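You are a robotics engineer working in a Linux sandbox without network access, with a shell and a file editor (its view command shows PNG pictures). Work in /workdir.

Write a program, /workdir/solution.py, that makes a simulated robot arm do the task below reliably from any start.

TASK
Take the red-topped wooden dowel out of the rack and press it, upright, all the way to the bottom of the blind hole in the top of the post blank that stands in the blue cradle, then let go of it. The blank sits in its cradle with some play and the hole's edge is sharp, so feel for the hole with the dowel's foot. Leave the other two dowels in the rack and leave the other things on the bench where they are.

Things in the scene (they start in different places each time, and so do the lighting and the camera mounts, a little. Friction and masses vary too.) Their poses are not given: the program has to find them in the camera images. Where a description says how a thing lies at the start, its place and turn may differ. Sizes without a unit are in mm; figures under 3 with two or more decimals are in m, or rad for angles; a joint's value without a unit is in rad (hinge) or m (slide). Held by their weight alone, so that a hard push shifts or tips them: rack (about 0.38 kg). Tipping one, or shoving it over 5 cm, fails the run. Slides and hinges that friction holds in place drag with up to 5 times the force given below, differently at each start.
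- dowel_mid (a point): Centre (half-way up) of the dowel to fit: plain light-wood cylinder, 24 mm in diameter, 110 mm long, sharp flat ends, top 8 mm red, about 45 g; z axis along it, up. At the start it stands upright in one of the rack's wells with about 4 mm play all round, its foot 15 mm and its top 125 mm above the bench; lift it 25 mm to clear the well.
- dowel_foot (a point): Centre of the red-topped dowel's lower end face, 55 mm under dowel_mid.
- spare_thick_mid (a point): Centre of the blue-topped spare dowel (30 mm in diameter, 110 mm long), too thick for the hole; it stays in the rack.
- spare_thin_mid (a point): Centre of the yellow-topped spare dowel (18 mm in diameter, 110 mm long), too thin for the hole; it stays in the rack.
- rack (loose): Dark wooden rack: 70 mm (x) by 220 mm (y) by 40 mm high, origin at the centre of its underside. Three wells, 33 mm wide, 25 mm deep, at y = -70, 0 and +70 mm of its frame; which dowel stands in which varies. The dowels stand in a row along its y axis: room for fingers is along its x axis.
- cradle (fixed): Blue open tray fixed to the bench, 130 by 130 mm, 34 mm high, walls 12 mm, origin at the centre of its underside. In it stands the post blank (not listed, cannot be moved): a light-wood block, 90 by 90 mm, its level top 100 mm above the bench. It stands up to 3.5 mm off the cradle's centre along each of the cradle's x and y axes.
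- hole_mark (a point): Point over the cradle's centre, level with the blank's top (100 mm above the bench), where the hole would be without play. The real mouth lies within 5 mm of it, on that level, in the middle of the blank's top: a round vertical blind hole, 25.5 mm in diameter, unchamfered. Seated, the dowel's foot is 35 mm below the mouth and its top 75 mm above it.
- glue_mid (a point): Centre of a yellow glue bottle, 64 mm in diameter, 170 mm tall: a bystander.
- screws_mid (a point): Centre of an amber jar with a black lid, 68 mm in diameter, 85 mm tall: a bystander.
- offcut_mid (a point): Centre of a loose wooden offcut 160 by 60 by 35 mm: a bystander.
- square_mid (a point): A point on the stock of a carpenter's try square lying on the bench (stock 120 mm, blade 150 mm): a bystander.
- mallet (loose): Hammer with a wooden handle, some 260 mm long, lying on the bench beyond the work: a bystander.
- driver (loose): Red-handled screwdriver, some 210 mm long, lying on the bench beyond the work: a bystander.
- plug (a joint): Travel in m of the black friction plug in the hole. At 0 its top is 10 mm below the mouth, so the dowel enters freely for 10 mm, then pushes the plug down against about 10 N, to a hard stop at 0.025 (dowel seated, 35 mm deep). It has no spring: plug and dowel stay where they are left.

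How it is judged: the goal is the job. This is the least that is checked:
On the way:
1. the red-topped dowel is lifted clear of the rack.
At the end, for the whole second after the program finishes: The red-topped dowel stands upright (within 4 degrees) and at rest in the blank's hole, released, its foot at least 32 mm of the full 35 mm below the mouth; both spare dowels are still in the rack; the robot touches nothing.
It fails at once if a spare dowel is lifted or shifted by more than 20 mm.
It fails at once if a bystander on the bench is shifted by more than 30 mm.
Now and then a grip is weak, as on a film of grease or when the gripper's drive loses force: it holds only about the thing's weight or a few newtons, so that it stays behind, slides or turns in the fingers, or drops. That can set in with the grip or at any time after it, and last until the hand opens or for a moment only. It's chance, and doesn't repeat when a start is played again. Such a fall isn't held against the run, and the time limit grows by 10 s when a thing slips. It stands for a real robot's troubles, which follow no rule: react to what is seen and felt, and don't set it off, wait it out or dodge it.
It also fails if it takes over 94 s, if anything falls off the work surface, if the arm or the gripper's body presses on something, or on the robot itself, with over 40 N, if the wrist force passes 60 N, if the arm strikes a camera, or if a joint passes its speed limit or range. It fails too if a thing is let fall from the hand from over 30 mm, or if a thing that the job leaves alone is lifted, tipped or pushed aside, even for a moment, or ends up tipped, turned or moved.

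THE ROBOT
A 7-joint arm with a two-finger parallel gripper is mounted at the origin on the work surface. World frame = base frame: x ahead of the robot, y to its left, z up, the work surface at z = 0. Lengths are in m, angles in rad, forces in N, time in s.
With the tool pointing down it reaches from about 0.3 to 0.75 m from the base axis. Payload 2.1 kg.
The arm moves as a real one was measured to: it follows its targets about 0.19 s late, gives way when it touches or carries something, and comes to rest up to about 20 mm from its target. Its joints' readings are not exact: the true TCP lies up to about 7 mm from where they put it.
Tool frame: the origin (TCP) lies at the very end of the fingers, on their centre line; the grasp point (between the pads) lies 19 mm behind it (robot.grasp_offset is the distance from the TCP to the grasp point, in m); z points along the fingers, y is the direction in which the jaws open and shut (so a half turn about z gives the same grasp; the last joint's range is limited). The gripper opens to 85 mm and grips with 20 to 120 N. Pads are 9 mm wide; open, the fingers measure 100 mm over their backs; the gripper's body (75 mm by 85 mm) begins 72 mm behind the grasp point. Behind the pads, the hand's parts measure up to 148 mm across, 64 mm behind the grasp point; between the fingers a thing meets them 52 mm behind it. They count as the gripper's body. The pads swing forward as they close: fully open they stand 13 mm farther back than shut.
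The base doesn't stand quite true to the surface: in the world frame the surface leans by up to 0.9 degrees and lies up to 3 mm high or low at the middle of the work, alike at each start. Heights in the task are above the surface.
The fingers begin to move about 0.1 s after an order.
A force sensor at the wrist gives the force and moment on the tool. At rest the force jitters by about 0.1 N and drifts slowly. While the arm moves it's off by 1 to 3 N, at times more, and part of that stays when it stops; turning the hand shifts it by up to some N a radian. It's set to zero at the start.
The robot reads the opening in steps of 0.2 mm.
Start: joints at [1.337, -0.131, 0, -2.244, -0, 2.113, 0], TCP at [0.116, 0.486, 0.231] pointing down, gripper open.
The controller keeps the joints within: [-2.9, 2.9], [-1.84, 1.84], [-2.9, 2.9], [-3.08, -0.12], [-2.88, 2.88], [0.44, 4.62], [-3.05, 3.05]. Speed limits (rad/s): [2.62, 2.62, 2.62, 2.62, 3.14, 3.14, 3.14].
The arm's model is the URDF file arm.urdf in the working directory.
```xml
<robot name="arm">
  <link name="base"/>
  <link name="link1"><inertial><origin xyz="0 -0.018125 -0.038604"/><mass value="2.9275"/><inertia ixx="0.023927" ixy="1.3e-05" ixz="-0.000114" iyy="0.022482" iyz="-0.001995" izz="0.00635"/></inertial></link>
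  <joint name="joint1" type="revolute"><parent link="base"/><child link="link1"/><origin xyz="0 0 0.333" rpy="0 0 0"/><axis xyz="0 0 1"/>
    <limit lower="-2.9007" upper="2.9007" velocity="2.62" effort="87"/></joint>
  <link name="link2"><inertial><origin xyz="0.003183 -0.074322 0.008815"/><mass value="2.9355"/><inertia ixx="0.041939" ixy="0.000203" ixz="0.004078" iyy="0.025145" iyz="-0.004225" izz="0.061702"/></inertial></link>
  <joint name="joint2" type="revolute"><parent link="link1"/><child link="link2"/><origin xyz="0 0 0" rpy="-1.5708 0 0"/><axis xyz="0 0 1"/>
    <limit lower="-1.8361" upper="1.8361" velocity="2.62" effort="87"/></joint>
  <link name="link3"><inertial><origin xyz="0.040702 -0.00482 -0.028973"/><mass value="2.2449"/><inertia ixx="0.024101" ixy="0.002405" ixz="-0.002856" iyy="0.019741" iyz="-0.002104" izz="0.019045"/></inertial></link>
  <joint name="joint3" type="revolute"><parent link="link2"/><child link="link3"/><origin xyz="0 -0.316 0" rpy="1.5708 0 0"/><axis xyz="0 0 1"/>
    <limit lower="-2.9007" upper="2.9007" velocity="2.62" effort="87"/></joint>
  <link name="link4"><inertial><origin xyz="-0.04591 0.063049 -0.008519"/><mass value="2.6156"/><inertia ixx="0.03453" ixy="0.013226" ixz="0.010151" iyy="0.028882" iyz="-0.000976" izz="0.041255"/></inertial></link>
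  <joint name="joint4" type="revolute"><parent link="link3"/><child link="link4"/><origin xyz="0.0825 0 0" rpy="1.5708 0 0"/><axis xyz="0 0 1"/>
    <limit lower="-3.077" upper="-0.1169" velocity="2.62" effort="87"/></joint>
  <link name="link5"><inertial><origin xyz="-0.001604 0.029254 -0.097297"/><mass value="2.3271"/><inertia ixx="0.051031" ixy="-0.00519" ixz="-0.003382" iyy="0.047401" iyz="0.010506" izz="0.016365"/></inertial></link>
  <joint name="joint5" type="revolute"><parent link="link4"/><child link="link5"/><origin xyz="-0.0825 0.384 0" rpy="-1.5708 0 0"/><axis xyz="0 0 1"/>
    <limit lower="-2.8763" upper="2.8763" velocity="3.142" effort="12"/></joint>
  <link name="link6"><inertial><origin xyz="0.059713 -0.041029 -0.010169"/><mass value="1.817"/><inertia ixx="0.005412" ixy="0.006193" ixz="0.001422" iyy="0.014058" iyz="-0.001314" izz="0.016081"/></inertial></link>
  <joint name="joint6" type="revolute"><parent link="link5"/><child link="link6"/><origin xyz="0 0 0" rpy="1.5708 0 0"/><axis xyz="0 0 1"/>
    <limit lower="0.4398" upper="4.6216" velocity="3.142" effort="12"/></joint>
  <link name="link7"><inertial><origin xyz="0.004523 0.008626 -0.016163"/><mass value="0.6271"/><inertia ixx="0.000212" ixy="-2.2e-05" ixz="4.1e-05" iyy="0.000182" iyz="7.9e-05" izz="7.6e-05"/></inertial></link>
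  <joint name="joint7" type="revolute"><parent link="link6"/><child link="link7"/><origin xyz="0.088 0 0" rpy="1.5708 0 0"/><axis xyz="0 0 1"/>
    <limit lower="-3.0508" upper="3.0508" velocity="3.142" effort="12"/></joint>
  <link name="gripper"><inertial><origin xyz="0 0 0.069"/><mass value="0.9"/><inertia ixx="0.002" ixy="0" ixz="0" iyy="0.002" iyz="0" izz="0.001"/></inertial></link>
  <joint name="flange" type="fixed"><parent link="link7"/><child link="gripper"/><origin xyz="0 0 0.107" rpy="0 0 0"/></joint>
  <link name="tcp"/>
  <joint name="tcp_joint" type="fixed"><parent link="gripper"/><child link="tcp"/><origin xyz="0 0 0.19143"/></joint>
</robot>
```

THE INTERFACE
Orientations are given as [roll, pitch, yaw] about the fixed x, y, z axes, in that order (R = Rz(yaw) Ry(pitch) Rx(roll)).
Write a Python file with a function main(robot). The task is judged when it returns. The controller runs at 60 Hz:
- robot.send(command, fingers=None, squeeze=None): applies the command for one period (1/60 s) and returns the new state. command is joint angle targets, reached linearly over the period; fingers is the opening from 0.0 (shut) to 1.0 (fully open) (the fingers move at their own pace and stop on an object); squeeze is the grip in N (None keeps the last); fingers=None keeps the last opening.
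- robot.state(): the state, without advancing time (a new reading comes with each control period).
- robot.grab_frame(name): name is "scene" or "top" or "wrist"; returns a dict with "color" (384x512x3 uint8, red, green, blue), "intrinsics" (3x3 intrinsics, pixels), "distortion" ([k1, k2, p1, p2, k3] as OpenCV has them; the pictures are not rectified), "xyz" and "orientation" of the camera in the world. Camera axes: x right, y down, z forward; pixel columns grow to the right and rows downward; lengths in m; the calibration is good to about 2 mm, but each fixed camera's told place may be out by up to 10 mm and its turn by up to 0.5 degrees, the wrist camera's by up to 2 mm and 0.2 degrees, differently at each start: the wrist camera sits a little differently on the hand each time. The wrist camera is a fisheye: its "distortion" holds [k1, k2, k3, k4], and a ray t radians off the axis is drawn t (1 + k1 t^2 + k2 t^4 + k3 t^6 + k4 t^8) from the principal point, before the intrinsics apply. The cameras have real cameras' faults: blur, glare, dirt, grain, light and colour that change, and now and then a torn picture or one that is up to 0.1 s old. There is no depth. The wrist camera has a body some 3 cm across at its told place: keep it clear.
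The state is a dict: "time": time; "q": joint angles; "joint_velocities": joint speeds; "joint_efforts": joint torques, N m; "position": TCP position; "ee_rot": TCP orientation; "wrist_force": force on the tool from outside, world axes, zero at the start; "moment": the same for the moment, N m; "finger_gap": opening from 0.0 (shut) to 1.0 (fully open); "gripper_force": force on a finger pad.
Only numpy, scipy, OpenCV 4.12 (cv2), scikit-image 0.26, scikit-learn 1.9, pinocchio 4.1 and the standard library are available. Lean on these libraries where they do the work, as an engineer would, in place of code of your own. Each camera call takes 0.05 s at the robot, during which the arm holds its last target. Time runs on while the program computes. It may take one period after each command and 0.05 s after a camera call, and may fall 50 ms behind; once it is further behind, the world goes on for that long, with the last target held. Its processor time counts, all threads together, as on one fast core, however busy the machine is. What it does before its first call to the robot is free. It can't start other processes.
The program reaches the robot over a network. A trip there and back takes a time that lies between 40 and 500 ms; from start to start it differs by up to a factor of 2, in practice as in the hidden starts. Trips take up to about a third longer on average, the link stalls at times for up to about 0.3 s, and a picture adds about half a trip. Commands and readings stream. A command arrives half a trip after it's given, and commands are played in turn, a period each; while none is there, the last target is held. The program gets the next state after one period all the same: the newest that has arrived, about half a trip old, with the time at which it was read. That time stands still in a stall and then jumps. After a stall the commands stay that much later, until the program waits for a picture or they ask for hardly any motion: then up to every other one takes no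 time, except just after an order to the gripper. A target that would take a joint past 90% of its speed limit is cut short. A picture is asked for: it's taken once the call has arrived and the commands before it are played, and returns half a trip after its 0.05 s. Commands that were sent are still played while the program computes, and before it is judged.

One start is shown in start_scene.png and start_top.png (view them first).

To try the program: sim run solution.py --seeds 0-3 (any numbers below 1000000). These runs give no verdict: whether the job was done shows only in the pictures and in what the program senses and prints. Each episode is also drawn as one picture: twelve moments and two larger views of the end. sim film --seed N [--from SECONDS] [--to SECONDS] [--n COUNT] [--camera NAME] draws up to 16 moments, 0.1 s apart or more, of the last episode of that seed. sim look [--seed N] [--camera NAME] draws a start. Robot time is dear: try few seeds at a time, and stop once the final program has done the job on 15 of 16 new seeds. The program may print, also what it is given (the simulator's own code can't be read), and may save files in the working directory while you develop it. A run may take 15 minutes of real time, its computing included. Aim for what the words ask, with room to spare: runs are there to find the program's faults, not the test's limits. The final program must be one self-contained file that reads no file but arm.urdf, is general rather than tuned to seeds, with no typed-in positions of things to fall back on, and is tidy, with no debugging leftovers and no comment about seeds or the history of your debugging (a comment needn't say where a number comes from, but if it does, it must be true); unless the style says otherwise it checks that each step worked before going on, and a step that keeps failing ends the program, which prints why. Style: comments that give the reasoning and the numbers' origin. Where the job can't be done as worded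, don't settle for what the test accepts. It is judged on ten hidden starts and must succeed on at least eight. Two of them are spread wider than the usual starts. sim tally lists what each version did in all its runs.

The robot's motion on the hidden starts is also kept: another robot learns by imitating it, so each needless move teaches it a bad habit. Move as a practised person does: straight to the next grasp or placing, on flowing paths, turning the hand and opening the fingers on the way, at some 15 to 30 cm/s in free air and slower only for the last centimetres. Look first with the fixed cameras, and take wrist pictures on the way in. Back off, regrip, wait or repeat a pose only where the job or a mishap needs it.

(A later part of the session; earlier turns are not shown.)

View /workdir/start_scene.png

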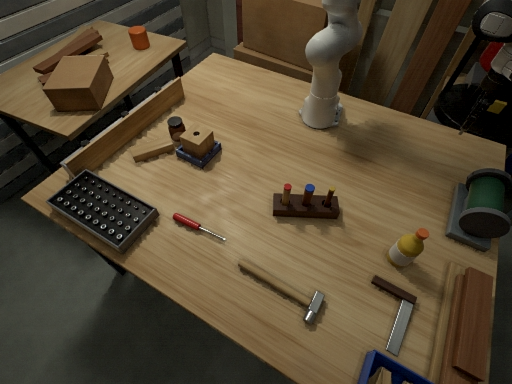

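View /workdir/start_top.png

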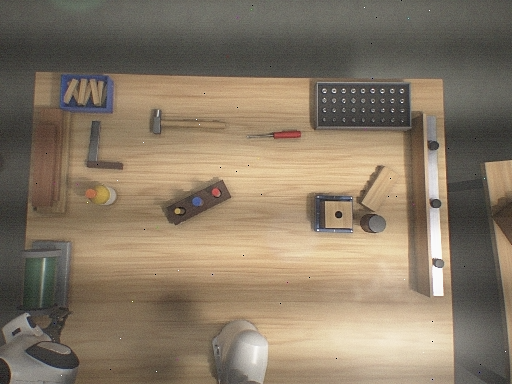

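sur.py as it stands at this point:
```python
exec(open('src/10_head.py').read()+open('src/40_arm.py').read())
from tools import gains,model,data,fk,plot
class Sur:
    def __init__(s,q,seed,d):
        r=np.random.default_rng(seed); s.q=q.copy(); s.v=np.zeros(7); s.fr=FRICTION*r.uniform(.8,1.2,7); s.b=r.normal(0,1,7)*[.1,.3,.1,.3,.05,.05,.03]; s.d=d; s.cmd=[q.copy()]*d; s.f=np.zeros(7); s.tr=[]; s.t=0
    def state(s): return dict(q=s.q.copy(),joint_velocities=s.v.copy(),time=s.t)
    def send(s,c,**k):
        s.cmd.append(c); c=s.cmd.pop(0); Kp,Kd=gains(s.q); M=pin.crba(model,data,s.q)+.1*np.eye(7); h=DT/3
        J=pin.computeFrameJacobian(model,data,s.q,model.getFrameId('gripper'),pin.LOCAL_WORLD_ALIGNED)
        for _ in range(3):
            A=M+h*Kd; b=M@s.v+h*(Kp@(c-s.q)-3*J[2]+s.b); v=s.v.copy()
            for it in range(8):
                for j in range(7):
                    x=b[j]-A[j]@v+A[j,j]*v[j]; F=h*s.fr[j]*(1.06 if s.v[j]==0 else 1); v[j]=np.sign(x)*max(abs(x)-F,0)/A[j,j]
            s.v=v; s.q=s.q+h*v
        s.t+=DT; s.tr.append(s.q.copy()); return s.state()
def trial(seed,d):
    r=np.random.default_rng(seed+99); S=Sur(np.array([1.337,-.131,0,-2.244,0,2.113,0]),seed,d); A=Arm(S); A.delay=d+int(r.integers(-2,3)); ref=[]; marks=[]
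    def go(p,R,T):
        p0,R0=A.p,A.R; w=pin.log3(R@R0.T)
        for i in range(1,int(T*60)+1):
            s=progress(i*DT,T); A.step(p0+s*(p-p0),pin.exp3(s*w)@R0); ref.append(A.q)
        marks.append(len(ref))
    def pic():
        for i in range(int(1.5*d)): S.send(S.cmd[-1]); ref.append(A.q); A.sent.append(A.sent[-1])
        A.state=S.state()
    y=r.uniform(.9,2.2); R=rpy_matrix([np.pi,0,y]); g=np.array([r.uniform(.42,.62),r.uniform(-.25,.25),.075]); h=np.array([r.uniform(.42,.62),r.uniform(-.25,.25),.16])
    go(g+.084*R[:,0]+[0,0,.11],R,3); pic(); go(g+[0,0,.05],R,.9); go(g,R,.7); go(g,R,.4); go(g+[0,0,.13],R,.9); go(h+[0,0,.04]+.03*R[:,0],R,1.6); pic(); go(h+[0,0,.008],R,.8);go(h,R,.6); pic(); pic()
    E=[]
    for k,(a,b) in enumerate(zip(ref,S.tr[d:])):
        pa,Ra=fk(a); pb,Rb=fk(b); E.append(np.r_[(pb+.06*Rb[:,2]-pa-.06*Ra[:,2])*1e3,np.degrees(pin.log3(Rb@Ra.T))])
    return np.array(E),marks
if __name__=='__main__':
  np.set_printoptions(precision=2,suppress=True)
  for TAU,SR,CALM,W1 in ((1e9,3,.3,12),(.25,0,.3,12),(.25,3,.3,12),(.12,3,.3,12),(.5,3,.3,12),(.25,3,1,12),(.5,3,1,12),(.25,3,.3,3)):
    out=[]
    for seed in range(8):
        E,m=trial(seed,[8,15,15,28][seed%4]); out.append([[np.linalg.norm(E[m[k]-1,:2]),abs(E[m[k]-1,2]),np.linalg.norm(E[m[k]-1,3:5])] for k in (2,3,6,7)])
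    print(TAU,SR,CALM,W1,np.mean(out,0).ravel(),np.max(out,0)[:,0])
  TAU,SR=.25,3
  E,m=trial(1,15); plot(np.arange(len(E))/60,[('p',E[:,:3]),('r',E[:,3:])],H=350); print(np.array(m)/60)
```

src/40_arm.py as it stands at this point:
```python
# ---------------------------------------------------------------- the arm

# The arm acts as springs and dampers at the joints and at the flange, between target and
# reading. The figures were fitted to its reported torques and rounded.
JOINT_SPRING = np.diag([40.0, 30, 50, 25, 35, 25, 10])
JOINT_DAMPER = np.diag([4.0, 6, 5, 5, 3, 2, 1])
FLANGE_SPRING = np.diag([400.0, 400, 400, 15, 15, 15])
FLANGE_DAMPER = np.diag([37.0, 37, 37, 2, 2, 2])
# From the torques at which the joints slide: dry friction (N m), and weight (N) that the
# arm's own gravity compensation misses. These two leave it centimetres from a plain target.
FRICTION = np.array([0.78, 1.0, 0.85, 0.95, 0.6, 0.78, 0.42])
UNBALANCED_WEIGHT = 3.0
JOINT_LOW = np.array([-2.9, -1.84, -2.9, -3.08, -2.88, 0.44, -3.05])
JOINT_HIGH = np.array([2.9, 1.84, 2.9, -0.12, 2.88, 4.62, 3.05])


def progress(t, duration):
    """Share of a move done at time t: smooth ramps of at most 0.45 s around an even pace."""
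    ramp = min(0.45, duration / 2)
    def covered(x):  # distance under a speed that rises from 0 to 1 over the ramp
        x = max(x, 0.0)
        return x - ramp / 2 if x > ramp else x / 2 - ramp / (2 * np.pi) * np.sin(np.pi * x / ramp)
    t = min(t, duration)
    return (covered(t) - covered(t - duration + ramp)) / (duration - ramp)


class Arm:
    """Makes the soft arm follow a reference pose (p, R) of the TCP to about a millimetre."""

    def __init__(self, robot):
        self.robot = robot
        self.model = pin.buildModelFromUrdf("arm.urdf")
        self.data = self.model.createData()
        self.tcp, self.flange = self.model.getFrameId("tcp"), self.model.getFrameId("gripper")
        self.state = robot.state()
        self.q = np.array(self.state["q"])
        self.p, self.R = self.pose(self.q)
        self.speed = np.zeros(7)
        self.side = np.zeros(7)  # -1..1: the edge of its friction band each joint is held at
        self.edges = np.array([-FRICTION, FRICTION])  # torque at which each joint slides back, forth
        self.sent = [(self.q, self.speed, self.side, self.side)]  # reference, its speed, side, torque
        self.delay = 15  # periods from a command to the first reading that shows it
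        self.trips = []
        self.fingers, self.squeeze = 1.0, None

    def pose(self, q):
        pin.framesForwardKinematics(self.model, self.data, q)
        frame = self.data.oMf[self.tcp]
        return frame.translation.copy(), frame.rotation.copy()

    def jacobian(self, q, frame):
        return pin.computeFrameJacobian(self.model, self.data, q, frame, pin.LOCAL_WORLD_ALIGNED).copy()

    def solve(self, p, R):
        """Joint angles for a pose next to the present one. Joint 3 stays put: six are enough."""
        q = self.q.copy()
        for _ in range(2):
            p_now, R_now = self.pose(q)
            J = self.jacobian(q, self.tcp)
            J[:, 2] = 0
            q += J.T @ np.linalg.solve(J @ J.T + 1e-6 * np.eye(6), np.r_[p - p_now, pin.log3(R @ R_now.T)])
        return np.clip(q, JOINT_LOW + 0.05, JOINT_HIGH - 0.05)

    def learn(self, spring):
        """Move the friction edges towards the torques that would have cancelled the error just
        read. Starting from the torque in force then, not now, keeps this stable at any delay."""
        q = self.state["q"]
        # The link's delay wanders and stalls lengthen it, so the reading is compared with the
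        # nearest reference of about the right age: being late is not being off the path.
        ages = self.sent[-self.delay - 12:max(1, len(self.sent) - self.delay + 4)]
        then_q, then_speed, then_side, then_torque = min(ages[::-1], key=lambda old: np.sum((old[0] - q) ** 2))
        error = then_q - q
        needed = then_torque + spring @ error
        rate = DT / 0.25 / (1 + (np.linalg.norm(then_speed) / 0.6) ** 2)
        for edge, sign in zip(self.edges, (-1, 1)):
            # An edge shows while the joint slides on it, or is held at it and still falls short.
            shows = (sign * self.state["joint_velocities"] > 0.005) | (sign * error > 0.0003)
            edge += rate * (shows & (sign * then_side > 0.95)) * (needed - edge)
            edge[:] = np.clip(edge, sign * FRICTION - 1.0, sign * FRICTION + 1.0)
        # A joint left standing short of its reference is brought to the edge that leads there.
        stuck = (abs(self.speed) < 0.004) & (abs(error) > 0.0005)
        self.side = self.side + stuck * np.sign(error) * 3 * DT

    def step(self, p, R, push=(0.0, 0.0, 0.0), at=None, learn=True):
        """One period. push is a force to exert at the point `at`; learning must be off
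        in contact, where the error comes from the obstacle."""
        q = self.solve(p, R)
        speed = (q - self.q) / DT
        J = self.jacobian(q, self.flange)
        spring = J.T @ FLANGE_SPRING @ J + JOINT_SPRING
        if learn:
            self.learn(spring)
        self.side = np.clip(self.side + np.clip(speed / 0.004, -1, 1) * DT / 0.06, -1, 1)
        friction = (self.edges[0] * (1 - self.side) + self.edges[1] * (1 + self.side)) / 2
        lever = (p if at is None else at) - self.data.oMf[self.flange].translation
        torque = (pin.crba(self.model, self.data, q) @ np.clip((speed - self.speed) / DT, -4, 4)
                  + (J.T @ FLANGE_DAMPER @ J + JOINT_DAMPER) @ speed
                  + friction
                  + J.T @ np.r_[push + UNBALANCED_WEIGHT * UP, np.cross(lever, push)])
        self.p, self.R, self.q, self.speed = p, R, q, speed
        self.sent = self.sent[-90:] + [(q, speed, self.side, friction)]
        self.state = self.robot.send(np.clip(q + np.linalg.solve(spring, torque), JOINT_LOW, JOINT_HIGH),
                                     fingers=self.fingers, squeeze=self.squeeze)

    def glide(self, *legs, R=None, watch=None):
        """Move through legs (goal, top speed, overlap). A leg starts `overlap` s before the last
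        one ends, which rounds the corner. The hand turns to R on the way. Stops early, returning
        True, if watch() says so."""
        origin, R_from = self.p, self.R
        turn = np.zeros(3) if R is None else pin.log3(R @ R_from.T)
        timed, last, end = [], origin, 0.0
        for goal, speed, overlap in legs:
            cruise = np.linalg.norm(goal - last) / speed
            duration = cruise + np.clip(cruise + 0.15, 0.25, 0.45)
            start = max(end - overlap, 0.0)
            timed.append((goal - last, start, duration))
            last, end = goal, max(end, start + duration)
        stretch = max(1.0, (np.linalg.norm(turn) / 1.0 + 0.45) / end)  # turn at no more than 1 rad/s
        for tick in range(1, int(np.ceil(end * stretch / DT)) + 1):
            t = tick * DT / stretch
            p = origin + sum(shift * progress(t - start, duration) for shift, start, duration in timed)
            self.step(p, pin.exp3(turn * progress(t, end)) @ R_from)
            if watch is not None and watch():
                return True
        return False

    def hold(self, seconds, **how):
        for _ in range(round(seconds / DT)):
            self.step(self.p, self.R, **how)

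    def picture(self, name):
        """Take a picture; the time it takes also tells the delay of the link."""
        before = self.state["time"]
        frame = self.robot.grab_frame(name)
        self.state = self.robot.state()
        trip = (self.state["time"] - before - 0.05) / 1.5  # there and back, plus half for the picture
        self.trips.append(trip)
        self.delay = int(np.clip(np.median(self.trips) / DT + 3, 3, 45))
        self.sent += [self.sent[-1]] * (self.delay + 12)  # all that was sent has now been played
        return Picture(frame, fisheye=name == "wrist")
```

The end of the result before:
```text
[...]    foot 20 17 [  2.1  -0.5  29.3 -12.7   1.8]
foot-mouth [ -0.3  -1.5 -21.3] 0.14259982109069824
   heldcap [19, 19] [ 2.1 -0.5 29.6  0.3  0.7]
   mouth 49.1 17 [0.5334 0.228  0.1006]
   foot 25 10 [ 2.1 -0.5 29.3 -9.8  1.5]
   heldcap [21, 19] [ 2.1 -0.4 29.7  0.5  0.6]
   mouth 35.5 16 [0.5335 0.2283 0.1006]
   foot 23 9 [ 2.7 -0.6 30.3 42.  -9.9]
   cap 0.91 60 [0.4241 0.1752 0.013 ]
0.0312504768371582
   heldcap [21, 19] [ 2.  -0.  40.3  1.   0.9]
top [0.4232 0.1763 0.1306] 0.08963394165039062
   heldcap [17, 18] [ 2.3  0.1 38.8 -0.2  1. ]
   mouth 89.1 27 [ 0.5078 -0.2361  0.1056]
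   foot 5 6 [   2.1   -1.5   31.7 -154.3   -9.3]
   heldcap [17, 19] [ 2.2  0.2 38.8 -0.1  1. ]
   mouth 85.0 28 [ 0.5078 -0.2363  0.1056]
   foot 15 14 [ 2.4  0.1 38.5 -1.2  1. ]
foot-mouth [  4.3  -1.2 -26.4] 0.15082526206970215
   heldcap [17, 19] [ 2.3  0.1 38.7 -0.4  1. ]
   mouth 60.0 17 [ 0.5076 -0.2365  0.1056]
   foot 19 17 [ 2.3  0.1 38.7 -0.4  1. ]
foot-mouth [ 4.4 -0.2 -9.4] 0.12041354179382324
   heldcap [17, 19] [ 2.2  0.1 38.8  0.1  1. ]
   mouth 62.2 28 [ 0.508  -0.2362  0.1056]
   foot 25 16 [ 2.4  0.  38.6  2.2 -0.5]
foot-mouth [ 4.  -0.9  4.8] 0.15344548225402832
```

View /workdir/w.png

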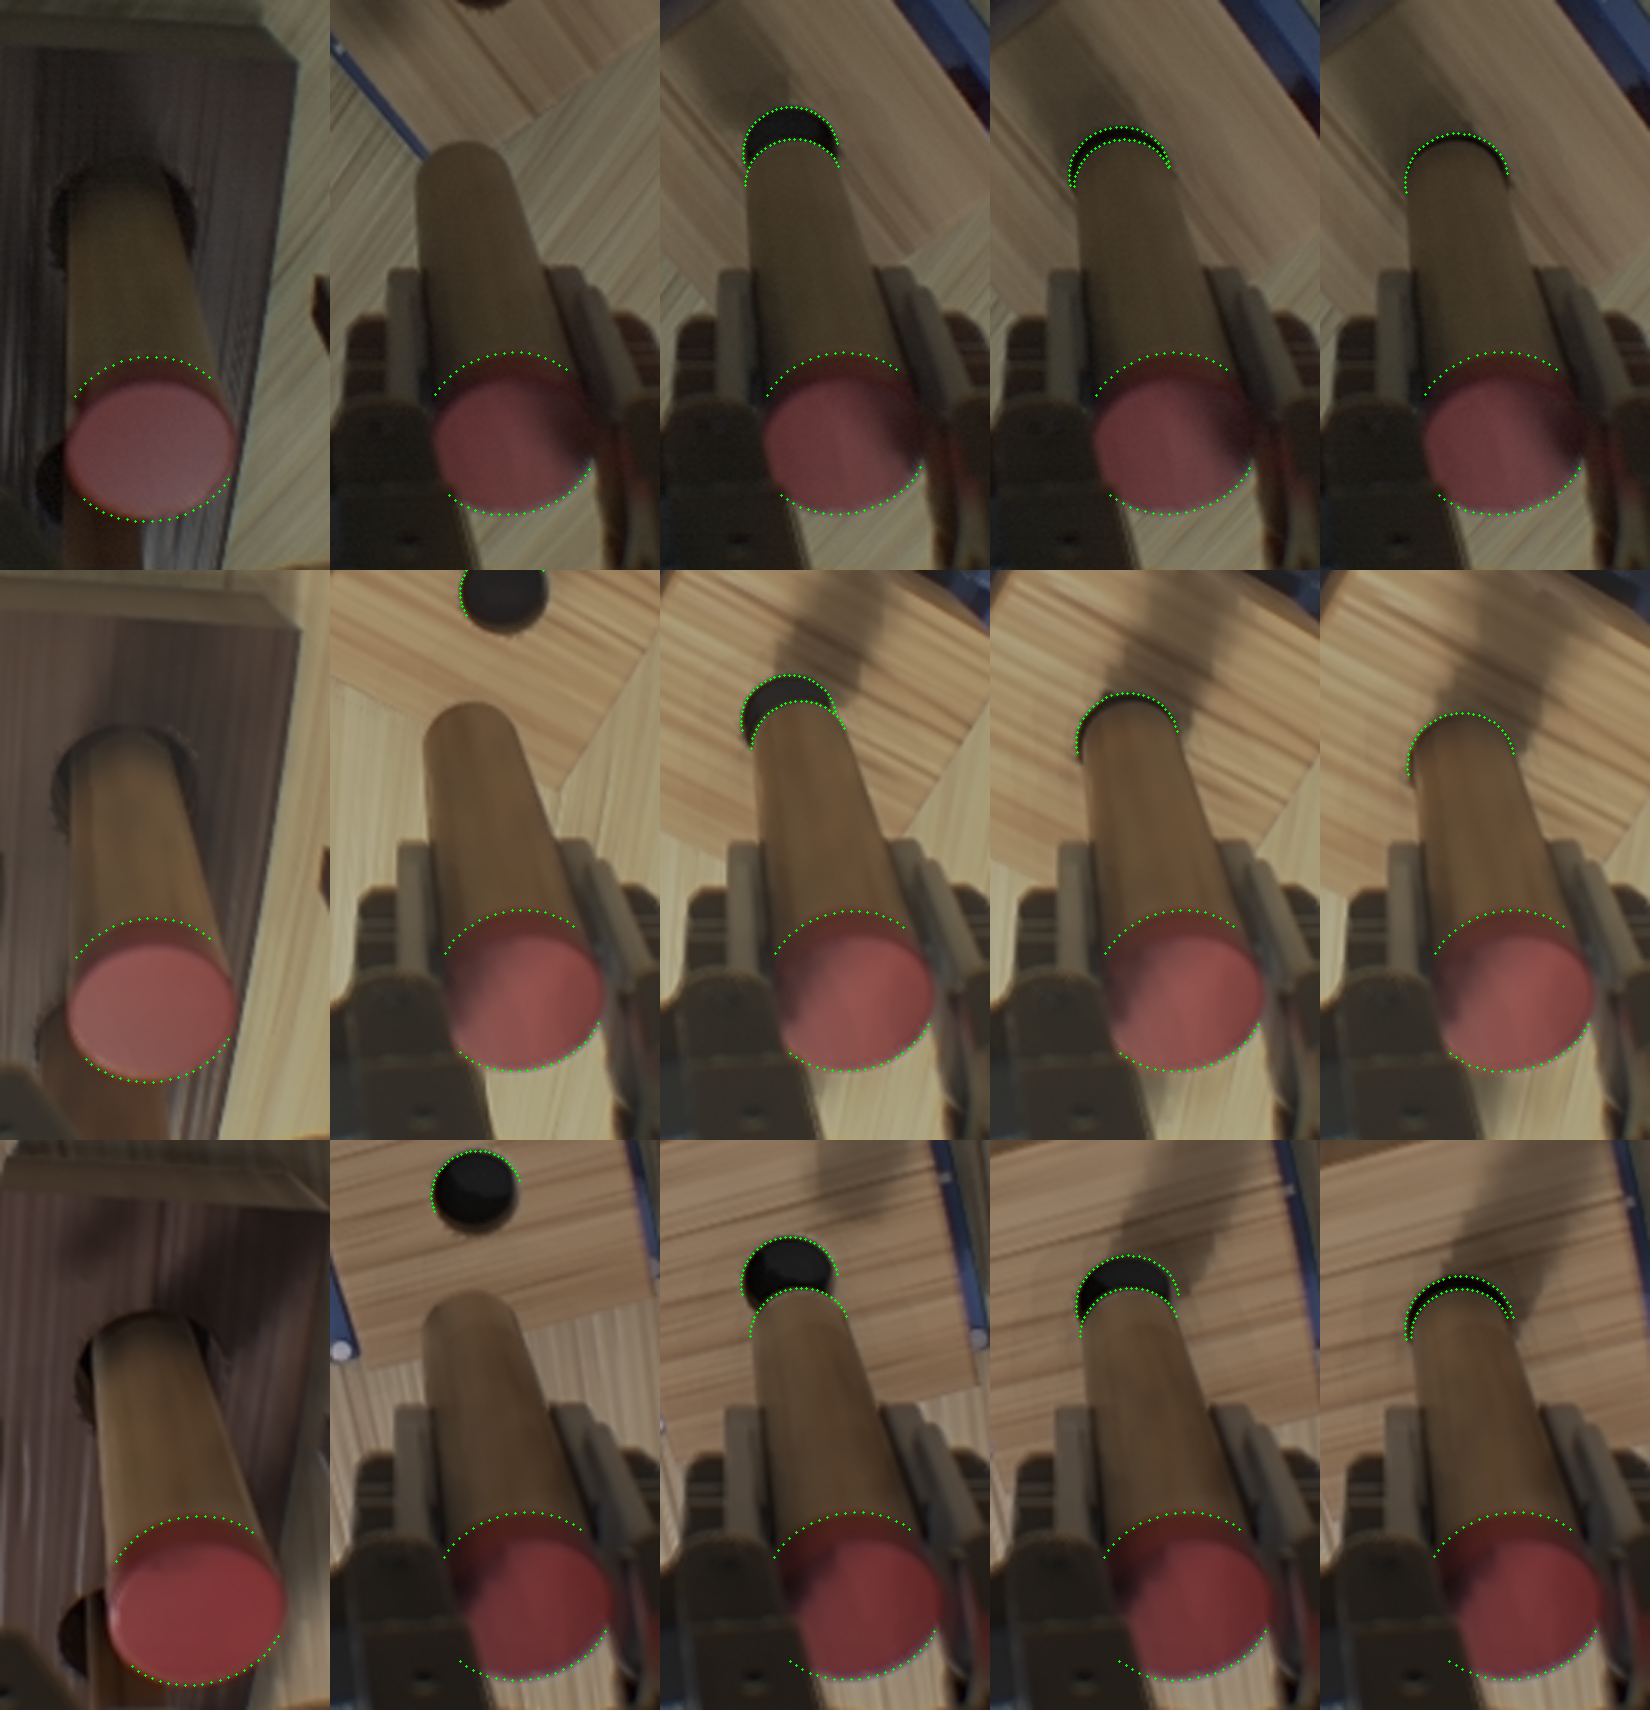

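```bash
cd /workdir; python3 - <<'E'
s=open('src/40_arm.py').read()
a=s.index('    def step'); b=s.index('    def glide')
s=s[:a]+'''    def step(self, p, R, push=None):
        """One period towards the pose (p, R). With `push` the hand is in contact: it presses down
        with that many newtons more, and errors come from the obstacle, so nothing is learnt."""
        q = self.solve(p, R)
        speed = (q - self.q) / DT
        J = self.jacobian(q, self.flange)
        spring = J.T @ FLANGE_SPRING @ J + JOINT_SPRING
        torque = J[2] * UNBALANCED_WEIGHT
        if push is None:
            self.learn(spring)
            change = np.clip(speed / CREEP, -1, 1)
            torque += pin.crba(self.model, self.data, q) @ np.clip((speed - self.speed) / DT, -4, 4)
            torque += (J.T @ FLANGE_DAMPER @ J + JOINT_DAMPER) @ speed
        else:
            # Friction is offset as for a descent, so the hand sinks as soon as it is free to.
            sinking = (self.solve(p - 0.03 * DT * UP, R) - self.q) / DT
            change = np.clip(np.clip(sinking / CREEP, -1, 1) - self.side, -1, 1)
            lever = p - self.data.oMf[self.flange].translation
            torque -= push * J.T @ np.r_[UP, np.cross(lever, UP)]
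        self.side = np.clip(self.side + change * DT / 0.06, -1, 1)
        friction = (self.edges[0] * (1 - self.side) + self.edges[1] * (1 + self.side)) / 2
        self.p, self.R, self.q, self.speed = p, R, q, speed
        self.sent = self.sent[-90:] + [(q, speed, self.side, friction)]
        target = np.clip(q + np.linalg.solve(spring, torque + friction), JOINT_LOW, JOINT_HIGH)
        self.read(self.robot.send(target, fingers=self.fingers, squeeze=self.squeeze))

    def read(self, state):
        """Keep the last readings; during a stall of the link the same one comes again."""
        self.state = state
        if not self.readings or state["time"] > self.readings[-1]["time"]:
            self.readings = self.readings[-60:] + [state]

    def measured(self, point):
        """Where the joint readings put a point of the tool frame."""
        return self.state["position"] + rpy_matrix(self.state["ee_rot"]) @ point

    def force(self, count=3):
        return np.mean([state["wrist_force"] for state in self.readings[-count:]], 0)

    def sink_rate(self, span):
        """Downward speed of the TCP over the last `span` seconds of readings."""
        now = self.readings[-1]
        then = next((s for s in self.readings[::-1] if s["time"] <= now["time"] - span), self.readings[0])
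        return (then["position"][2] - now["position"][2]) / max(now["time"] - then["time"], DT)

'''+s[b:]
s=s.replace("def glide(self, *legs, R=None, watch=None):","def glide(self, *legs, R=None, push=None, watch=None):").replace("@ R_from)\n","@ R_from, push)\n")
s=s.replace('''    def hold(self, seconds, **how):
        for _ in range(round(seconds / DT)):
            self.step(self.p, self.R, **how)
''','''    def hold(self, seconds, push=None, watch=None):
        """Stay put for some time, or until watch() says so, which is then returned."""
        for _ in range(round(seconds / DT)):
            self.step(self.p, self.R, push)
            if watch is not None and watch():
                return True
        return False
''')
s=s.replace("        self.state = self.robot.state()\n        trip","        self.read(self.robot.state())\n        trip")
s=s.replace("        self.state = robot.state()\n","        self.readings = []\n        self.read(robot.state())\n")
s=s.replace('return Picture(frame, fisheye=name == "wrist")','return WristPicture(frame) if name == "wrist" else Picture(frame, fisheye=False)')
s=s.replace("JOINT_LOW =","CREEP = 0.004  # rad/s; a slower reference counts as standing\nJOINT_LOW =",1).replace("abs(self.speed) < 0.004","abs(self.speed) < CREEP")
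open('src/40_arm.py','w').write(s)
E
cat > src/60_job.py <<'E'
# ---------------------------------------------------------------- the job

FAST, NEAR = 0.28, 0.15  # m/s, in free air and close to things
# The top stands this far behind the grasp point: 20 mm short of the palm, and with the
# dowel seated the fingertips are still 24 mm above the blank.
STUB = 0.032
SQUEEZE = 120.0    # the plug may take five times its nominal 10 N, all of it through the pads
OPEN = 0.7         # 60 mm: 18 mm of room on either side of the dowel
EMPTY = 0.15       # the squeezed dowel reads 0.25
CARRY_FOOT = 0.150  # 25 mm above the spare dowels
LOOK_TCP = 0.200   # 30 mm above the glue bottle, the tallest thing near the work
SIGHT_HEIGHT = 0.040
LEAN = np.radians(4)  # dips the foot's leading edge 1 mm; this steep, it still enters 20 mm
SHORT = 0.0025     # the foot lands this far short of the hole's centre, then slides in
SLIPPED = 0.005    # closing the hand moves the dowel by about 2 mm; more than this is a slip
MAX_PRESS = 54.0   # above the plug's worst 50 N, below the wrist's limit of 60 N
SEATED = HOLE_DEPTH - 0.002


class Dropped(Exception):
    """The dowel is no longer in the hand."""


class Slipped(Exception):
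    """The dowel has moved in the fingers, outside the hole."""


class Missed(Exception):
    """The foot did not find the hole."""


def downward(yaw):
    return rpy_matrix([np.pi, 0.0, yaw])


def turned(R, direction, to):
    """R, turned as little as possible so that its own `direction` points along `to`."""
    return Rotation.align_vectors([to], [R @ direction])[0].as_matrix() @ R


class Job:
    def __init__(self, robot):
        self.arm = Arm(robot)
        self.held = None      # the dowel in the tool frame
        self.as_gripped = None
        self.mouth = None     # the best estimate so far of the hole's mouth

    # ---- finding and gripping

    def survey(self):
        """The red cap, the row's direction and the mouth, to a centimetre or two."""
        for _ in range(3):
            for name in ("top", "scene"):  # the oblique camera only stands in if the top view is spoilt
                pic = self.arm.picture(name)
                rack, mouth = find_rack(pic), find_blank(pic)
                if rack is not None and mouth is not None:
                    return *rack, mouth
        raise Failure("the rack and the blank were not both found in the fixed cameras")

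    def look_down_on(self, guess, R):
        """Stop on the way in where the camera is right above the cap, so that doubt about the
        cap's height does not shift its measured place."""
        arm = self.arm
        spot = np.r_[(guess - R @ CAMERA_AT)[:2], max(LOOK_TCP, guess[2] + 0.04)]
        arm.fingers = OPEN
        arm.glide((spot, FAST, 0), R=R)
        for _ in range(3):
            cap = find_cap(arm.picture("wrist"), guess)
            if cap is not None:
                return cap
        return None

    def grip(self, top, R, from_above=True):
        """Take the dowel whose top is at `top` and whose axis lies along the tool's z."""
        arm = self.arm
        goal = top + (STUB - PAD_Z) * R[:, 2]
        if from_above:  # centred by the time the fingertips pass the cap
            arm.glide((top - 0.04 * R[:, 2], NEAR, 0), (goal, NEAR, 0.55), R=R)
        else:
            arm.glide((goal, 0.08, 0), R=R)
        self.close(top, R[:, 2])

    def close(self, top, axis):
        """Close the hand and, while the fingers travel, measure how the dowel lies between them."""
        arm = self.arm
        arm.fingers, arm.squeeze = 0.0, SQUEEZE
        arm.hold(DT)
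        pic = arm.picture("wrist")
        at, axis = pic.tool_R.T @ (top - pic.tool_p), pic.tool_R.T @ axis
        stub = (PAD_Z - at[2]) / axis[2]
        expected = Held([*(at + stub * axis)[:2], stub, *axis[:2] / axis[2]])
        seen = find_held_cap(pic, expected, np.array([0.0005, 0.005, 0.005, 0.002, 0.002])) or expected
        self.top_seen = pic.world(seen.top)
        # The pads centre the dowel and square it up, and as they are squeezed they carry it
        # 2 mm forward (measured in wrist pictures).
        self.held = self.as_gripped = Held(seen.v * [1, 0, 1, 1, 0] - [0, 0, 0.002, 0, 0])
        for _ in range(90):
            gaps = [state["finger_gap"] for state in arm.readings[-3:]]
            if gaps[-1] < 0.35 and np.ptp(gaps) < 0.01:
                break
            arm.step(arm.p, arm.R, push=0.0)
        print("   closed", arm.state["finger_gap"], arm.state["gripper_force"], self.top_seen.round(4), top.round(4))  #DBG
        if not EMPTY < arm.state["finger_gap"] < 0.35:
            raise Dropped

    def let_go(self):
        arm = self.arm
        arm.fingers = OPEN
        if not arm.hold(2.0, push=0.0, watch=lambda: arm.state["finger_gap"] > 0.38):
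            raise Failure("the fingers do not open")

    def check_grip(self):
        if self.arm.state["finger_gap"] < EMPTY:
            raise Dropped

    def tcp_for(self, foot, R):
        return foot - R @ self.held.foot

    # ---- finding the hole

    def sliding_way(self):
        """The foot slides along the circle about the base, which takes joint 1 alone and leaves
        the joints that lower the hand free to sink. The camera trails behind it."""
        return unit(np.cross(UP, self.mouth))

    def upright(self, lean=0.0):
        """The hand's orientation at the blank, with the dowel's top leaning the way it slides."""
        way = self.sliding_way()
        return turned(downward(np.arctan2(way[1], way[0])), self.held.axis, -np.cos(lean) * UP - np.sin(lean) * way)

    def sighting_pose(self, extra=0.0):
        """The pose from which the foot hides half of the hole, so both edges show against the dark."""
        R = self.upright(LEAN)
        ray = R @ (self.held.foot - CAMERA_AT)
        foot = self.mouth + (0.013 + extra) * self.sliding_way() + ray * SIGHT_HEIGHT / ray[2]
        return self.tcp_for(foot, R), R

    def carry(self):
        """Draw the dowel out along its axis and take it to the blank in one sweep."""
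        arm = self.arm
        p, R = self.sighting_pose()
        foot, out = arm.p + arm.R @ self.held.foot, -arm.R @ self.held.axis
        rise = max(CARRY_FOOT - foot[2], 0.01)
        # With this overlap the foot is above the spare dowels before it has gone 25 mm sideways.
        arm.glide((arm.p + rise * out / out[2], 0.22, 0), (p, FAST, 0.45), R=R, watch=self.check_grip)

    def sight(self):
        """Measure foot and mouth in one picture. Returns the camera's line of sight to the mouth."""
        arm = self.arm
        for extra in (0.0, 0.0, -0.008, 0.012, -0.016, 0.022):
            p, R = self.sighting_pose(extra)
            if np.linalg.norm(p - arm.p) > 0.001:
                arm.glide((p, 0.08, 0), R=R, watch=self.check_grip)
            pic = arm.picture("wrist")
            self.check_grip()
            held = find_held_cap(pic, self.held, np.array([0.0002, 0.005, 0.03, 0.002, 0.002]))
            mouth = find_mouth(pic, self.mouth)
            if mouth is not None:
                self.mouth = mouth
            if held is None:
                continue
            whole = None if mouth is None else find_held_foot(pic, held, mouth)
            self.held = whole or held
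            if abs(self.held.stub - self.as_gripped.stub) > SLIPPED:
                raise Slipped
            if whole is not None:
                return unit(mouth - pic.origin)
        raise Missed

    def touch_down(self, foot, direction, R):
        """Lower the foot along `direction` through the point `foot` until it rests on something.
        Returns where, or None if nothing is met within 14 mm below that point."""
        arm = self.arm
        free = arm.force(6)[2]
        slope = direction / -direction[2]
        # Slow enough that the reference runs only 5 mm (3 N) on before the touch is reported.
        speed = min(0.02, 0.005 / (arm.delay * DT))

        def resting():
            self.check_grip()
            low = arm.measured(self.held.foot)[2] < foot[2] + 0.012
            return low and arm.force()[2] - free > 1.3 and arm.sink_rate(0.05) < 0.3 * speed

        if (arm.glide((self.tcp_for(foot - 0.008 * slope, R), 0.08, 0),
                      (self.tcp_for(foot + 0.014 * slope, R), speed, 0.35), R=R, watch=resting)
                or arm.hold(arm.delay * DT + 0.1, watch=resting)):
            return arm.measured(self.held.foot)
        return None

    def feel(self, sight):
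        """Land the foot's low edge inside the hole and slide it against the far wall, which centres
        it so that it drops in. Returns the height of the foot's reading at the mouth."""
        arm = self.arm
        way, R = self.sliding_way(), self.upright(LEAN)
        # One camera cannot tell distance well, but coming down its line of sight makes up for that.
        touch = self.touch_down(self.mouth - SHORT * way, sight, R)
        print("   touch", arm.state["time"], touch, self.mouth, None if touch is None else ((touch - self.mouth) * 1e3).round(1))  #DBG
        if touch is None:
            raise Missed

        def dropped_in():
            self.check_grip()
            foot = arm.measured(self.held.foot)
            return touch[2] - foot[2] > 0.003 or (foot - touch) @ way > 0.008  # or slid right across

        # The foot yields about 3 mm per newton sideways, so 14 mm of reference is a light push.
        goal = self.tcp_for(touch + 0.014 * way - 0.007 * UP, R)
        side = 0.007 * np.cross(UP, way)
        if not (arm.glide((goal, 0.018, 0), R=R, push=0.0, watch=dropped_in)
                or arm.hold(arm.delay * DT, push=0.0, watch=dropped_in)):
            if touch[2] < self.mouth[2] - 0.006:  # it went in without touching and stands on the plug
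                return touch[2] + PLUG_DEPTH
            arm.glide((goal + side, 0.025, 0), (goal - side, 0.025, 0), (goal, 0.025, 0), push=1.0, watch=dropped_in)
        print("   slid", arm.state["time"], ((arm.measured(self.held.foot) - touch) * 1e3).round(1), way.round(2))  #DBG
        if touch[2] - arm.measured(self.held.foot)[2] < 0.003:
            raise Missed
        return touch[2]

    # ---- pressing it home

    def press(self, level, free):
        """Right the dowel and press with rising force until it stops or slips. `level` is the
        foot's reading at the mouth. Returns True if it ran along the plug's travel to a stop."""
        arm = self.arm
        centre = arm.measured(self.held.foot)
        start, R_from = arm.p + arm.R @ self.held.foot, arm.R
        turn = pin.log3(self.upright() @ R_from.T)
        z, push, limit, stalled = start[2], 0.0, MAX_PRESS - 6, 0.0
        first = level - centre[2]
        for tick in range(1, round(12 / DT)):
            self.check_grip()
            foot_z = arm.measured(self.held.foot)[2]
            depth, force = level - foot_z, arm.force()[2] - free
            stalled = stalled + DT if arm.sink_rate(0.15) < 0.002 else 0.0
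            # A stop short of the bottom, once under way, may be the palm meeting a slipping dowel;
            # running on past the bottom, or without the plug's drag, is a slip as well.
            under_way = depth > max(first, PLUG_DEPTH) + 0.005
            if (stalled > 0.05 and (under_way or depth > SEATED) and force > 8) or depth > HOLE_DEPTH + 0.005:
                break
            if (under_way and force < 4) or (stalled > 1.0 and limit >= MAX_PRESS + 4):
                break
            # The reference follows the hand down, so the push alone sets the force. What it
            # follows is taken off the push as a spring would (the arm has about 0.55 N/mm), and the
            # plug then moves at an even 40 mm/s. The last newtons are added by the sensor's word.
            follow = np.clip(z - foot_z, 0.0, 0.05 * DT)
            z -= follow
            if push >= limit - 0.5 and stalled > 0.1:
                limit += 6 * DT if force < MAX_PRESS - 1.5 else 0.0
                if force >= MAX_PRESS - 1.5 and stalled > 3.5:
                    break
            push = np.clip(push + 22 * DT - 550 * follow, 0.0, limit)
            share = progress(tick * DT, 0.5)
            R = pin.exp3(turn * share) @ R_from
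            arm.step(self.tcp_for(np.r_[(start + share * (centre - start))[:2], z], R), R, push)
        print("   pressed", arm.state["time"], round(depth * 1e3, 1), round(force, 1), round(push, 1))  #DBG
        # Take the load off where the hand now is, so that it does not spring when it lets go.
        p_from = arm.p
        for share in np.arange(1, 13) / 12:
            arm.step(p_from + share * (arm.state["position"] - p_from), arm.R, push * (1 - share))
        return SEATED < depth < HOLE_DEPTH + 0.005

    def seat(self, level):
        """Press until the camera confirms the depth; if the grip slips, take a new one."""
        arm = self.arm
        for _ in range(4):
            stopped = self.press(level, self.free)
            if stopped:  # the fingers start only after the picture is taken
                arm.fingers = OPEN
                arm.hold(DT, push=0.0)
            pic = arm.picture("wrist")
            seen = find_held_cap(pic, self.held, np.array([0.0002, 0.003, 0.03, 0.002, 0.002]))
            self.held = seen or self.held
            foot = pic.world(self.held.foot)
            depth = level - foot[2]
            print("   depth", round(depth * 1e3, 1), stopped)  #DBG
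            if depth < 0.004 and not stopped:  # it was the grip that gave way, on the rim
                raise Slipped if self.held.stub - self.as_gripped.stub > SLIPPED else Missed
            self.let_go()
            if stopped and depth > SEATED:
                return depth
            print(f"the dowel is only {1000 * depth:.0f} mm in; taking a new grip")
            way = self.sliding_way()
            self.grip(foot + DOWEL_LEN * UP, downward(np.arctan2(way[1], way[0])), from_above=False)
            level = arm.measured(self.held.foot)[2] + depth
        raise Failure("the dowel does not go to the bottom of the hole")

    # ---- mishaps

    def regrip_on_blank(self):
        """A weak grip may last until the hand opens, so stand the dowel on the blank and grip anew."""
        arm = self.arm
        R = self.upright()
        spot = self.mouth - 0.029 * self.sliding_way()  # midway between the rim and the blank's edge
        foot = arm.p + arm.R @ self.held.foot
        if foot[2] < self.mouth[2] + 0.012:
            arm.glide((arm.p + (self.mouth[2] + 0.015 - foot[2]) * UP, 0.06, 0), watch=self.check_grip)
        arm.glide((self.tcp_for(spot + 0.015 * UP, R), 0.1, 0), R=R, watch=self.check_grip)
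        foot = self.touch_down(spot, -UP, R)
        if foot is None:
            foot = spot
        self.let_go()
        way = self.sliding_way()
        self.grip(np.r_[foot[:2], self.mouth[2] + DOWEL_LEN], downward(np.arctan2(way[1], way[0])), from_above=False)

    def run(self):
        arm = self.arm
        guess, row, self.mouth = self.survey()
        # Of the two grips across the row, the one with the camera to the right needs the least turn.
        self.rack_R = downward(np.arctan2(row[1], row[0]) % np.pi)
        self.well = self.look_down_on(guess, self.rack_R)
        if self.well is None:
            raise Failure("the red cap is not where the fixed camera saw it")
        self.mouth = self.mouth + (self.well - guess)  # most of the fixed camera's error is common to both
        print("   guess", guess, self.mouth)  #DBG
        self.grip(self.well, self.rack_R)
        self.mouth[2] = self.top_seen[2] - RACKED_TOP + BLANK_TOP
        self.carry()
        for _ in range(5):
            try:
                sight = self.sight()
                self.free = arm.force(6)[2]
                depth = self.seat(self.feel(sight))
                break
            except Missed:
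                print("missed the hole; looking again")
                arm.glide((arm.p + 0.025 * UP, 0.08, 0))
            except Slipped:
                print("the dowel slipped; taking a new grip")
                self.regrip_on_blank()
                self.carry()
        else:
            raise Failure("the dowel could not be got into the hole")
        arm.glide((arm.p + 0.08 * UP, NEAR, 0))
        print(f"done: the dowel is seated, {1000 * depth:.1f} mm deep")


def main(robot):
    try:
        Job(robot).run()
    except Failure as why:
        print("stopped:", why)
E
cat > build.sh <<'E'
cat src/*.py rec.py > dev.py
cat src/*.py | grep -v '#DBG' > solution.py
E
sh build.sh; sim run dev.py --seeds 1-4
```

```text
seed 1: stopped at 20.61 s: the program stopped with an error, or used up its computing time (20.61 s, 0.42 s of it while the program computed)
  peaks (forces smoothed over 0.04 s; joint_speed as a share of its limit): {'wrist_N': 26.07, 'joint_speed': 0.34}
  printed:
    Traceback (most recent call last):
      File "/workdir/dev.py", line 872, in main
        try: _main(r)
             ~~~~~^^^
      File "/workdir/dev.py", line 857, in main
        Job(robot).run()
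        ~~~~~~~~~~~~~~^^
      File "/workdir/dev.py", line 840, in run
        depth = self.seat(self.feel(sight))
      File "/workdir/dev.py", line 784, in seat
        stopped = self.press(level, self.free)
      File "/workdir/dev.py", line 749, in press
        self.check_grip()
        ~~~~~~~~~~~~~~~^^
      File "/workdir/dev.py", line 632, in check_grip
        raise Dropped
    program.Dropped
       cap 0.93 60 [ 0.5796 -0.2134  0.0125]
       guess [ 0.574 -0.192  0.125] [0.64556463 0.17657078 0.1       ]
       heldcap [18, 18] [ 2.3  1.7 35.4  0.3  0.4]
       closed 0.24695550351288056 117.46095514245098 [ 0.5798 -0.2119  0.1262] [ 0.5796 -0.2134  0.125 ]
       heldcap [20, 13] [ 2.7  1.2 33.4 -1.4  0.1]
       mouth 67.2 31 [0.6503 0.176  0.1012]
       foot 17 16 [  2.9   1.1  32.8 -11.1   2.1]
       touch 10.675 [0.65133266 0.17493183 0.09844645] [0.65033335 0.17604918 0.10118764] [ 1.  -1.1 -2.7]
       slid 11.625 [-1.6  4.2 -3.5] [-0.26  0.97  0.  ]
       pressed 13.3917 35.2 21.3 23.3
       heldcap [15, 12] [  3.4   1.   35.9 -13.4   2.3]
       depth 31.6 True
    the dowel is only 32 mm in; taking a new grip
       heldcap [21, 19] [ 1.6 -0.5 31.1 -0.5 -0.7]
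       closed 0.24695550351288056 117.362791113515 [0.6496 0.1788 0.1759] [0.6495 0.1786 0.1768]
       pressed 16.125 33.0 19.2 23.8
       heldcap [19, 18] [ 1.5  0.8 29.7 -0.2  0.1]
       depth 32.1 True
    the dowel is only 32 mm in; taking a new grip
       heldcap [21, 19] [ 1.6 -1.7 33.7 -0.3 -0.5]
       closed 0.24695550351288056 117.36829003610183 [0.6492 0.1788 0.176 ] [0.65   0.1789 0.1749]
       pressed 18.675 33.0 15.4 19.5
       heldcap [18, 18] [ 1.5  0.8 32.3  0.4 -0.1]
       depth 32.1 True
    the dowel is only 32 mm in; taking a new grip
       heldcap [21, 19] [ 1.1 -2.3 33.2  0.1 -0.6]
       closed 0.24695550351288056 117.34590835088966 [0.6487 0.1788 0.1757] [0.6501 0.1793 0.1749]
    data/run_1799218876965850111.pkl
seed 2: stopped at 21.99 s: the program stopped with an error, or used up its computing time (21.99 s, 0.21 s of it while the program computed)
  peaks (forces smoothed over 0.04 s; joint_speed as a share of its limit): {'wrist_N': 36.8, 'joint_speed': 0.32}
  printed:
    Traceback (most recent call last):
      File "/workdir/dev.py", line 872, in main
        try: _main(r)
             ~~~~~^^^
      File "/workdir/dev.py", line 857, in main
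        Job(robot).run()
        ~~~~~~~~~~~~~~^^
      File "/workdir/dev.py", line 840, in run
        depth = self.seat(self.feel(sight))
      File "/workdir/dev.py", line 784, in seat
        stopped = self.press(level, self.free)
      File "/workdir/dev.py", line 749, in press
        self.check_grip()
        ~~~~~~~~~~~~~~~^^
      File "/workdir/dev.py", line 632, in check_grip
        raise Dropped
    program.Dropped
       cap 0.94 59 [ 0.6226 -0.2701  0.0122]
       guess [ 0.637 -0.264  0.125] [0.52958159 0.22794967 0.1       ]
       heldcap [21, 17] [ 1.6  1.9 32.4  0.7  1.1]
       closed 0.24695550351288056 117.45832821964541 [ 0.6236 -0.2679  0.1257] [ 0.6226 -0.2701  0.125 ]
       heldcap [20, 17] [ 2.  -0.5 30.4 -1.1  0.2]
       mouth 86.5 31 [0.533  0.227  0.1007]
       foot 16 15 [  2.2  -0.5  29.8 -10.3   1.3]
       touch 11.5167 [0.53429829 0.22485581 0.09852132] [0.53301999 0.22701621 0.10066139] [ 1.3 -2.2 -2.1]
       slid 12.4083 [-2.2  4.5 -3.2] [-0.39  0.92  0.  ]
       pressed 14.275 35.1 21.6 25.7
       heldcap [17, 18] [  2.7  -0.3  32.9 -12.2   1.5]
       depth 31.6 True
    the dowel is only 32 mm in; taking a new grip
       heldcap [21, 19] [ 1.7  0.6 30.7  0.1 -0.7]
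       closed 0.24435597189695552 117.40200942727824 [0.5323 0.2296 0.1763] [0.5322 0.229  0.177 ]
       pressed 17.6333 33.0 30.9 36.3
       heldcap [19, 19] [ 1.4 -0.9 28.2  1.5 -0.1]
       depth 33.0 True
    the dowel is only 33 mm in; taking a new grip
       heldcap [21, 19] [ 0.4  0.6 33.8  0.1 -0.3]
       closed 0.24435597189695552 117.08625111419678 [0.5309 0.2286 0.1758] [0.5303 0.229  0.1741]
       pressed 19.9833 33.2 8.4 13.9
       heldcap [19, 18] [ 0.2 -0.8 32.8  0.9 -0. ]
       depth 32.2 True
    the dowel is only 32 mm in; taking a new grip
       heldcap [21, 19] [-0.2  3.3 32.6 -0.1 -0.9]
       closed 0.24435597189695552 117.27190319907095 [0.5333 0.2294 0.176 ] [0.5306 0.2289 0.175 ]
    data/run_1799218898679198178.pkl
seed 3: ran (20.32 s, 0.28 s of it while the program computed)
  peaks (forces smoothed over 0.04 s; joint_speed as a share of its limit): {'wrist_N': 28.47, 'joint_speed': 0.25}
  printed:
       cap 0.91 60 [0.424  0.1751 0.013 ]
       guess [0.424 0.174 0.125] [ 0.51103251 -0.23585157  0.1       ]
       heldcap [21, 19] [ 0.8 -2.6 40.4  1.1  0.9]
       closed 0.24695550351288056 117.47467397796754 [0.4233 0.1761 0.1309] [0.424  0.1751 0.125 ]
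       heldcap [17, 18] [ 1.1  0.1 39.1 -0.1  0.1]
       mouth 88.2 29 [ 0.5079 -0.2362  0.1059]
       foot 14 13 [ 1.2  0.2 38.8 -1.4  4.8]
       touch 10.475 None [ 0.50790572 -0.23621998  0.10586211] None
    missed the hole; looking again
       heldcap [17, 18] [ 1.3  0.2 38.7 -1.8  4.8]
       mouth 87.9 27 [ 0.5077 -0.2363  0.1059]
       foot 15 15 [ 1.4  0.1 38.6 -2.3  3.1]
       touch 14.3917 [ 0.50712296 -0.23739401  0.10028671] [ 0.50770159 -0.23632895  0.10586205] [-0.6 -1.1 -5.6]
       slid 15.225 [ 1.3  2.7 -3. ] [ 0.42  0.91 -0.  ]
       pressed 17.125 35.3 22.2 26.1
       heldcap [17, 19] [ 1.4  0.2 38.5 -2.3  3.1]
       depth 35.1 True
    done: the dowel is seated, 35.1 mm deep
    data/run_1799218819437525247.pkl
seed 4: ran (23.84 s, 0.87 s of it while the program computed)
  peaks (forces smoothed over 0.04 s; joint_speed as a share of its limit): {'wrist_N': 28.2, 'joint_speed': 0.23}
  printed:
       cap 0.91 60 [0.4333 0.1959 0.0128]
       guess [0.427 0.204 0.125] [ 0.59526995 -0.15508517  0.1       ]
       heldcap [11, 19] [ 1.1 -2.  33.4 -2.1 -2.7]
       closed 0.24695550351288056 117.46159850486947 [0.4322 0.198  0.1267] [0.4333 0.1959 0.125 ]
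       heldcap [15, 16] [ 1.4  0.1 35.6 -3.7  0.1]
       mouth 96.4 28 [ 0.5952 -0.1566  0.1017]
       foot 10 14 [ 1.7  0.  35.2 -4.6  1.5]
       heldcap [15, 16] [ 1.6  0.1 35.3 -4.7  0.2]
       mouth 95.6 28 [ 0.5953 -0.1567  0.1017]
       foot 10 15 [ 1.8  0.1 35.  -4.6  2.1]
       heldcap [15, 16] [ 1.8 -0.  35.  -5.6  0.3]
       mouth 66.5 27 [ 0.5951 -0.1569  0.1017]
       foot 18 8 [ 2.  -0.1 34.9 -1.8 -2.2]
       heldcap [16, 16] [ 1.9 -0.1 34.8 -5.9  0.3]
       mouth 97.6 29 [ 0.5953 -0.1566  0.1017]
       foot 8 8 [  1.6   0.4  34.4 -26.6  21.3]
       heldcap [16, 16] [ 2.  -0.1 34.7 -6.4  0.3]
       mouth 34.7 18 [ 0.5937 -0.1593  0.1017]
       foot 8 0 [   1.8   -0.8   27.6 -170.5   21.1]
       heldcap [16, 15] [ 2.1 -0.1 34.5 -6.8  0.3]
       mouth 97.0 28 [ 0.5953 -0.1565  0.1017]
       foot 4 5 [  1.6  -0.8  32.7 -63.4  -4.9]
    missed the hole; looking again
       heldcap [16, 16] [ 2.1 -0.1 34.5 -6.8  0.2]
       mouth 95.6 28 [ 0.5952 -0.1566  0.1017]
       foot 11 15 [ 2.1 -0.1 34.5 -4.6 -0.7]
       touch 18.2 [ 0.59491996 -0.15770654  0.09748112] [ 0.59524626 -0.15664357  0.10173852] [-0.3 -1.1 -4.3]
       slid 18.6083 [-0.   1.3 -3.1] [ 0.25  0.97 -0.  ]
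       pressed 20.525 35.5 21.2 25.9
       heldcap [16, 16] [ 2.1 -0.1 34.6 -4.5 -0.8]
       depth 35.0 True
    done: the dowel is seated, 35.0 mm deep
    data/run_1799218835406614880.pkl
seed 1 drawn, picture: /workdir/pics/film_10_1.png
seed 2 drawn, picture: /workdir/pics/film_10_2.png
seed 3 drawn, picture: /workdir/pics/film_10_3.png
seed 4 drawn, picture: /workdir/pics/film_10_4.png
4 run
```

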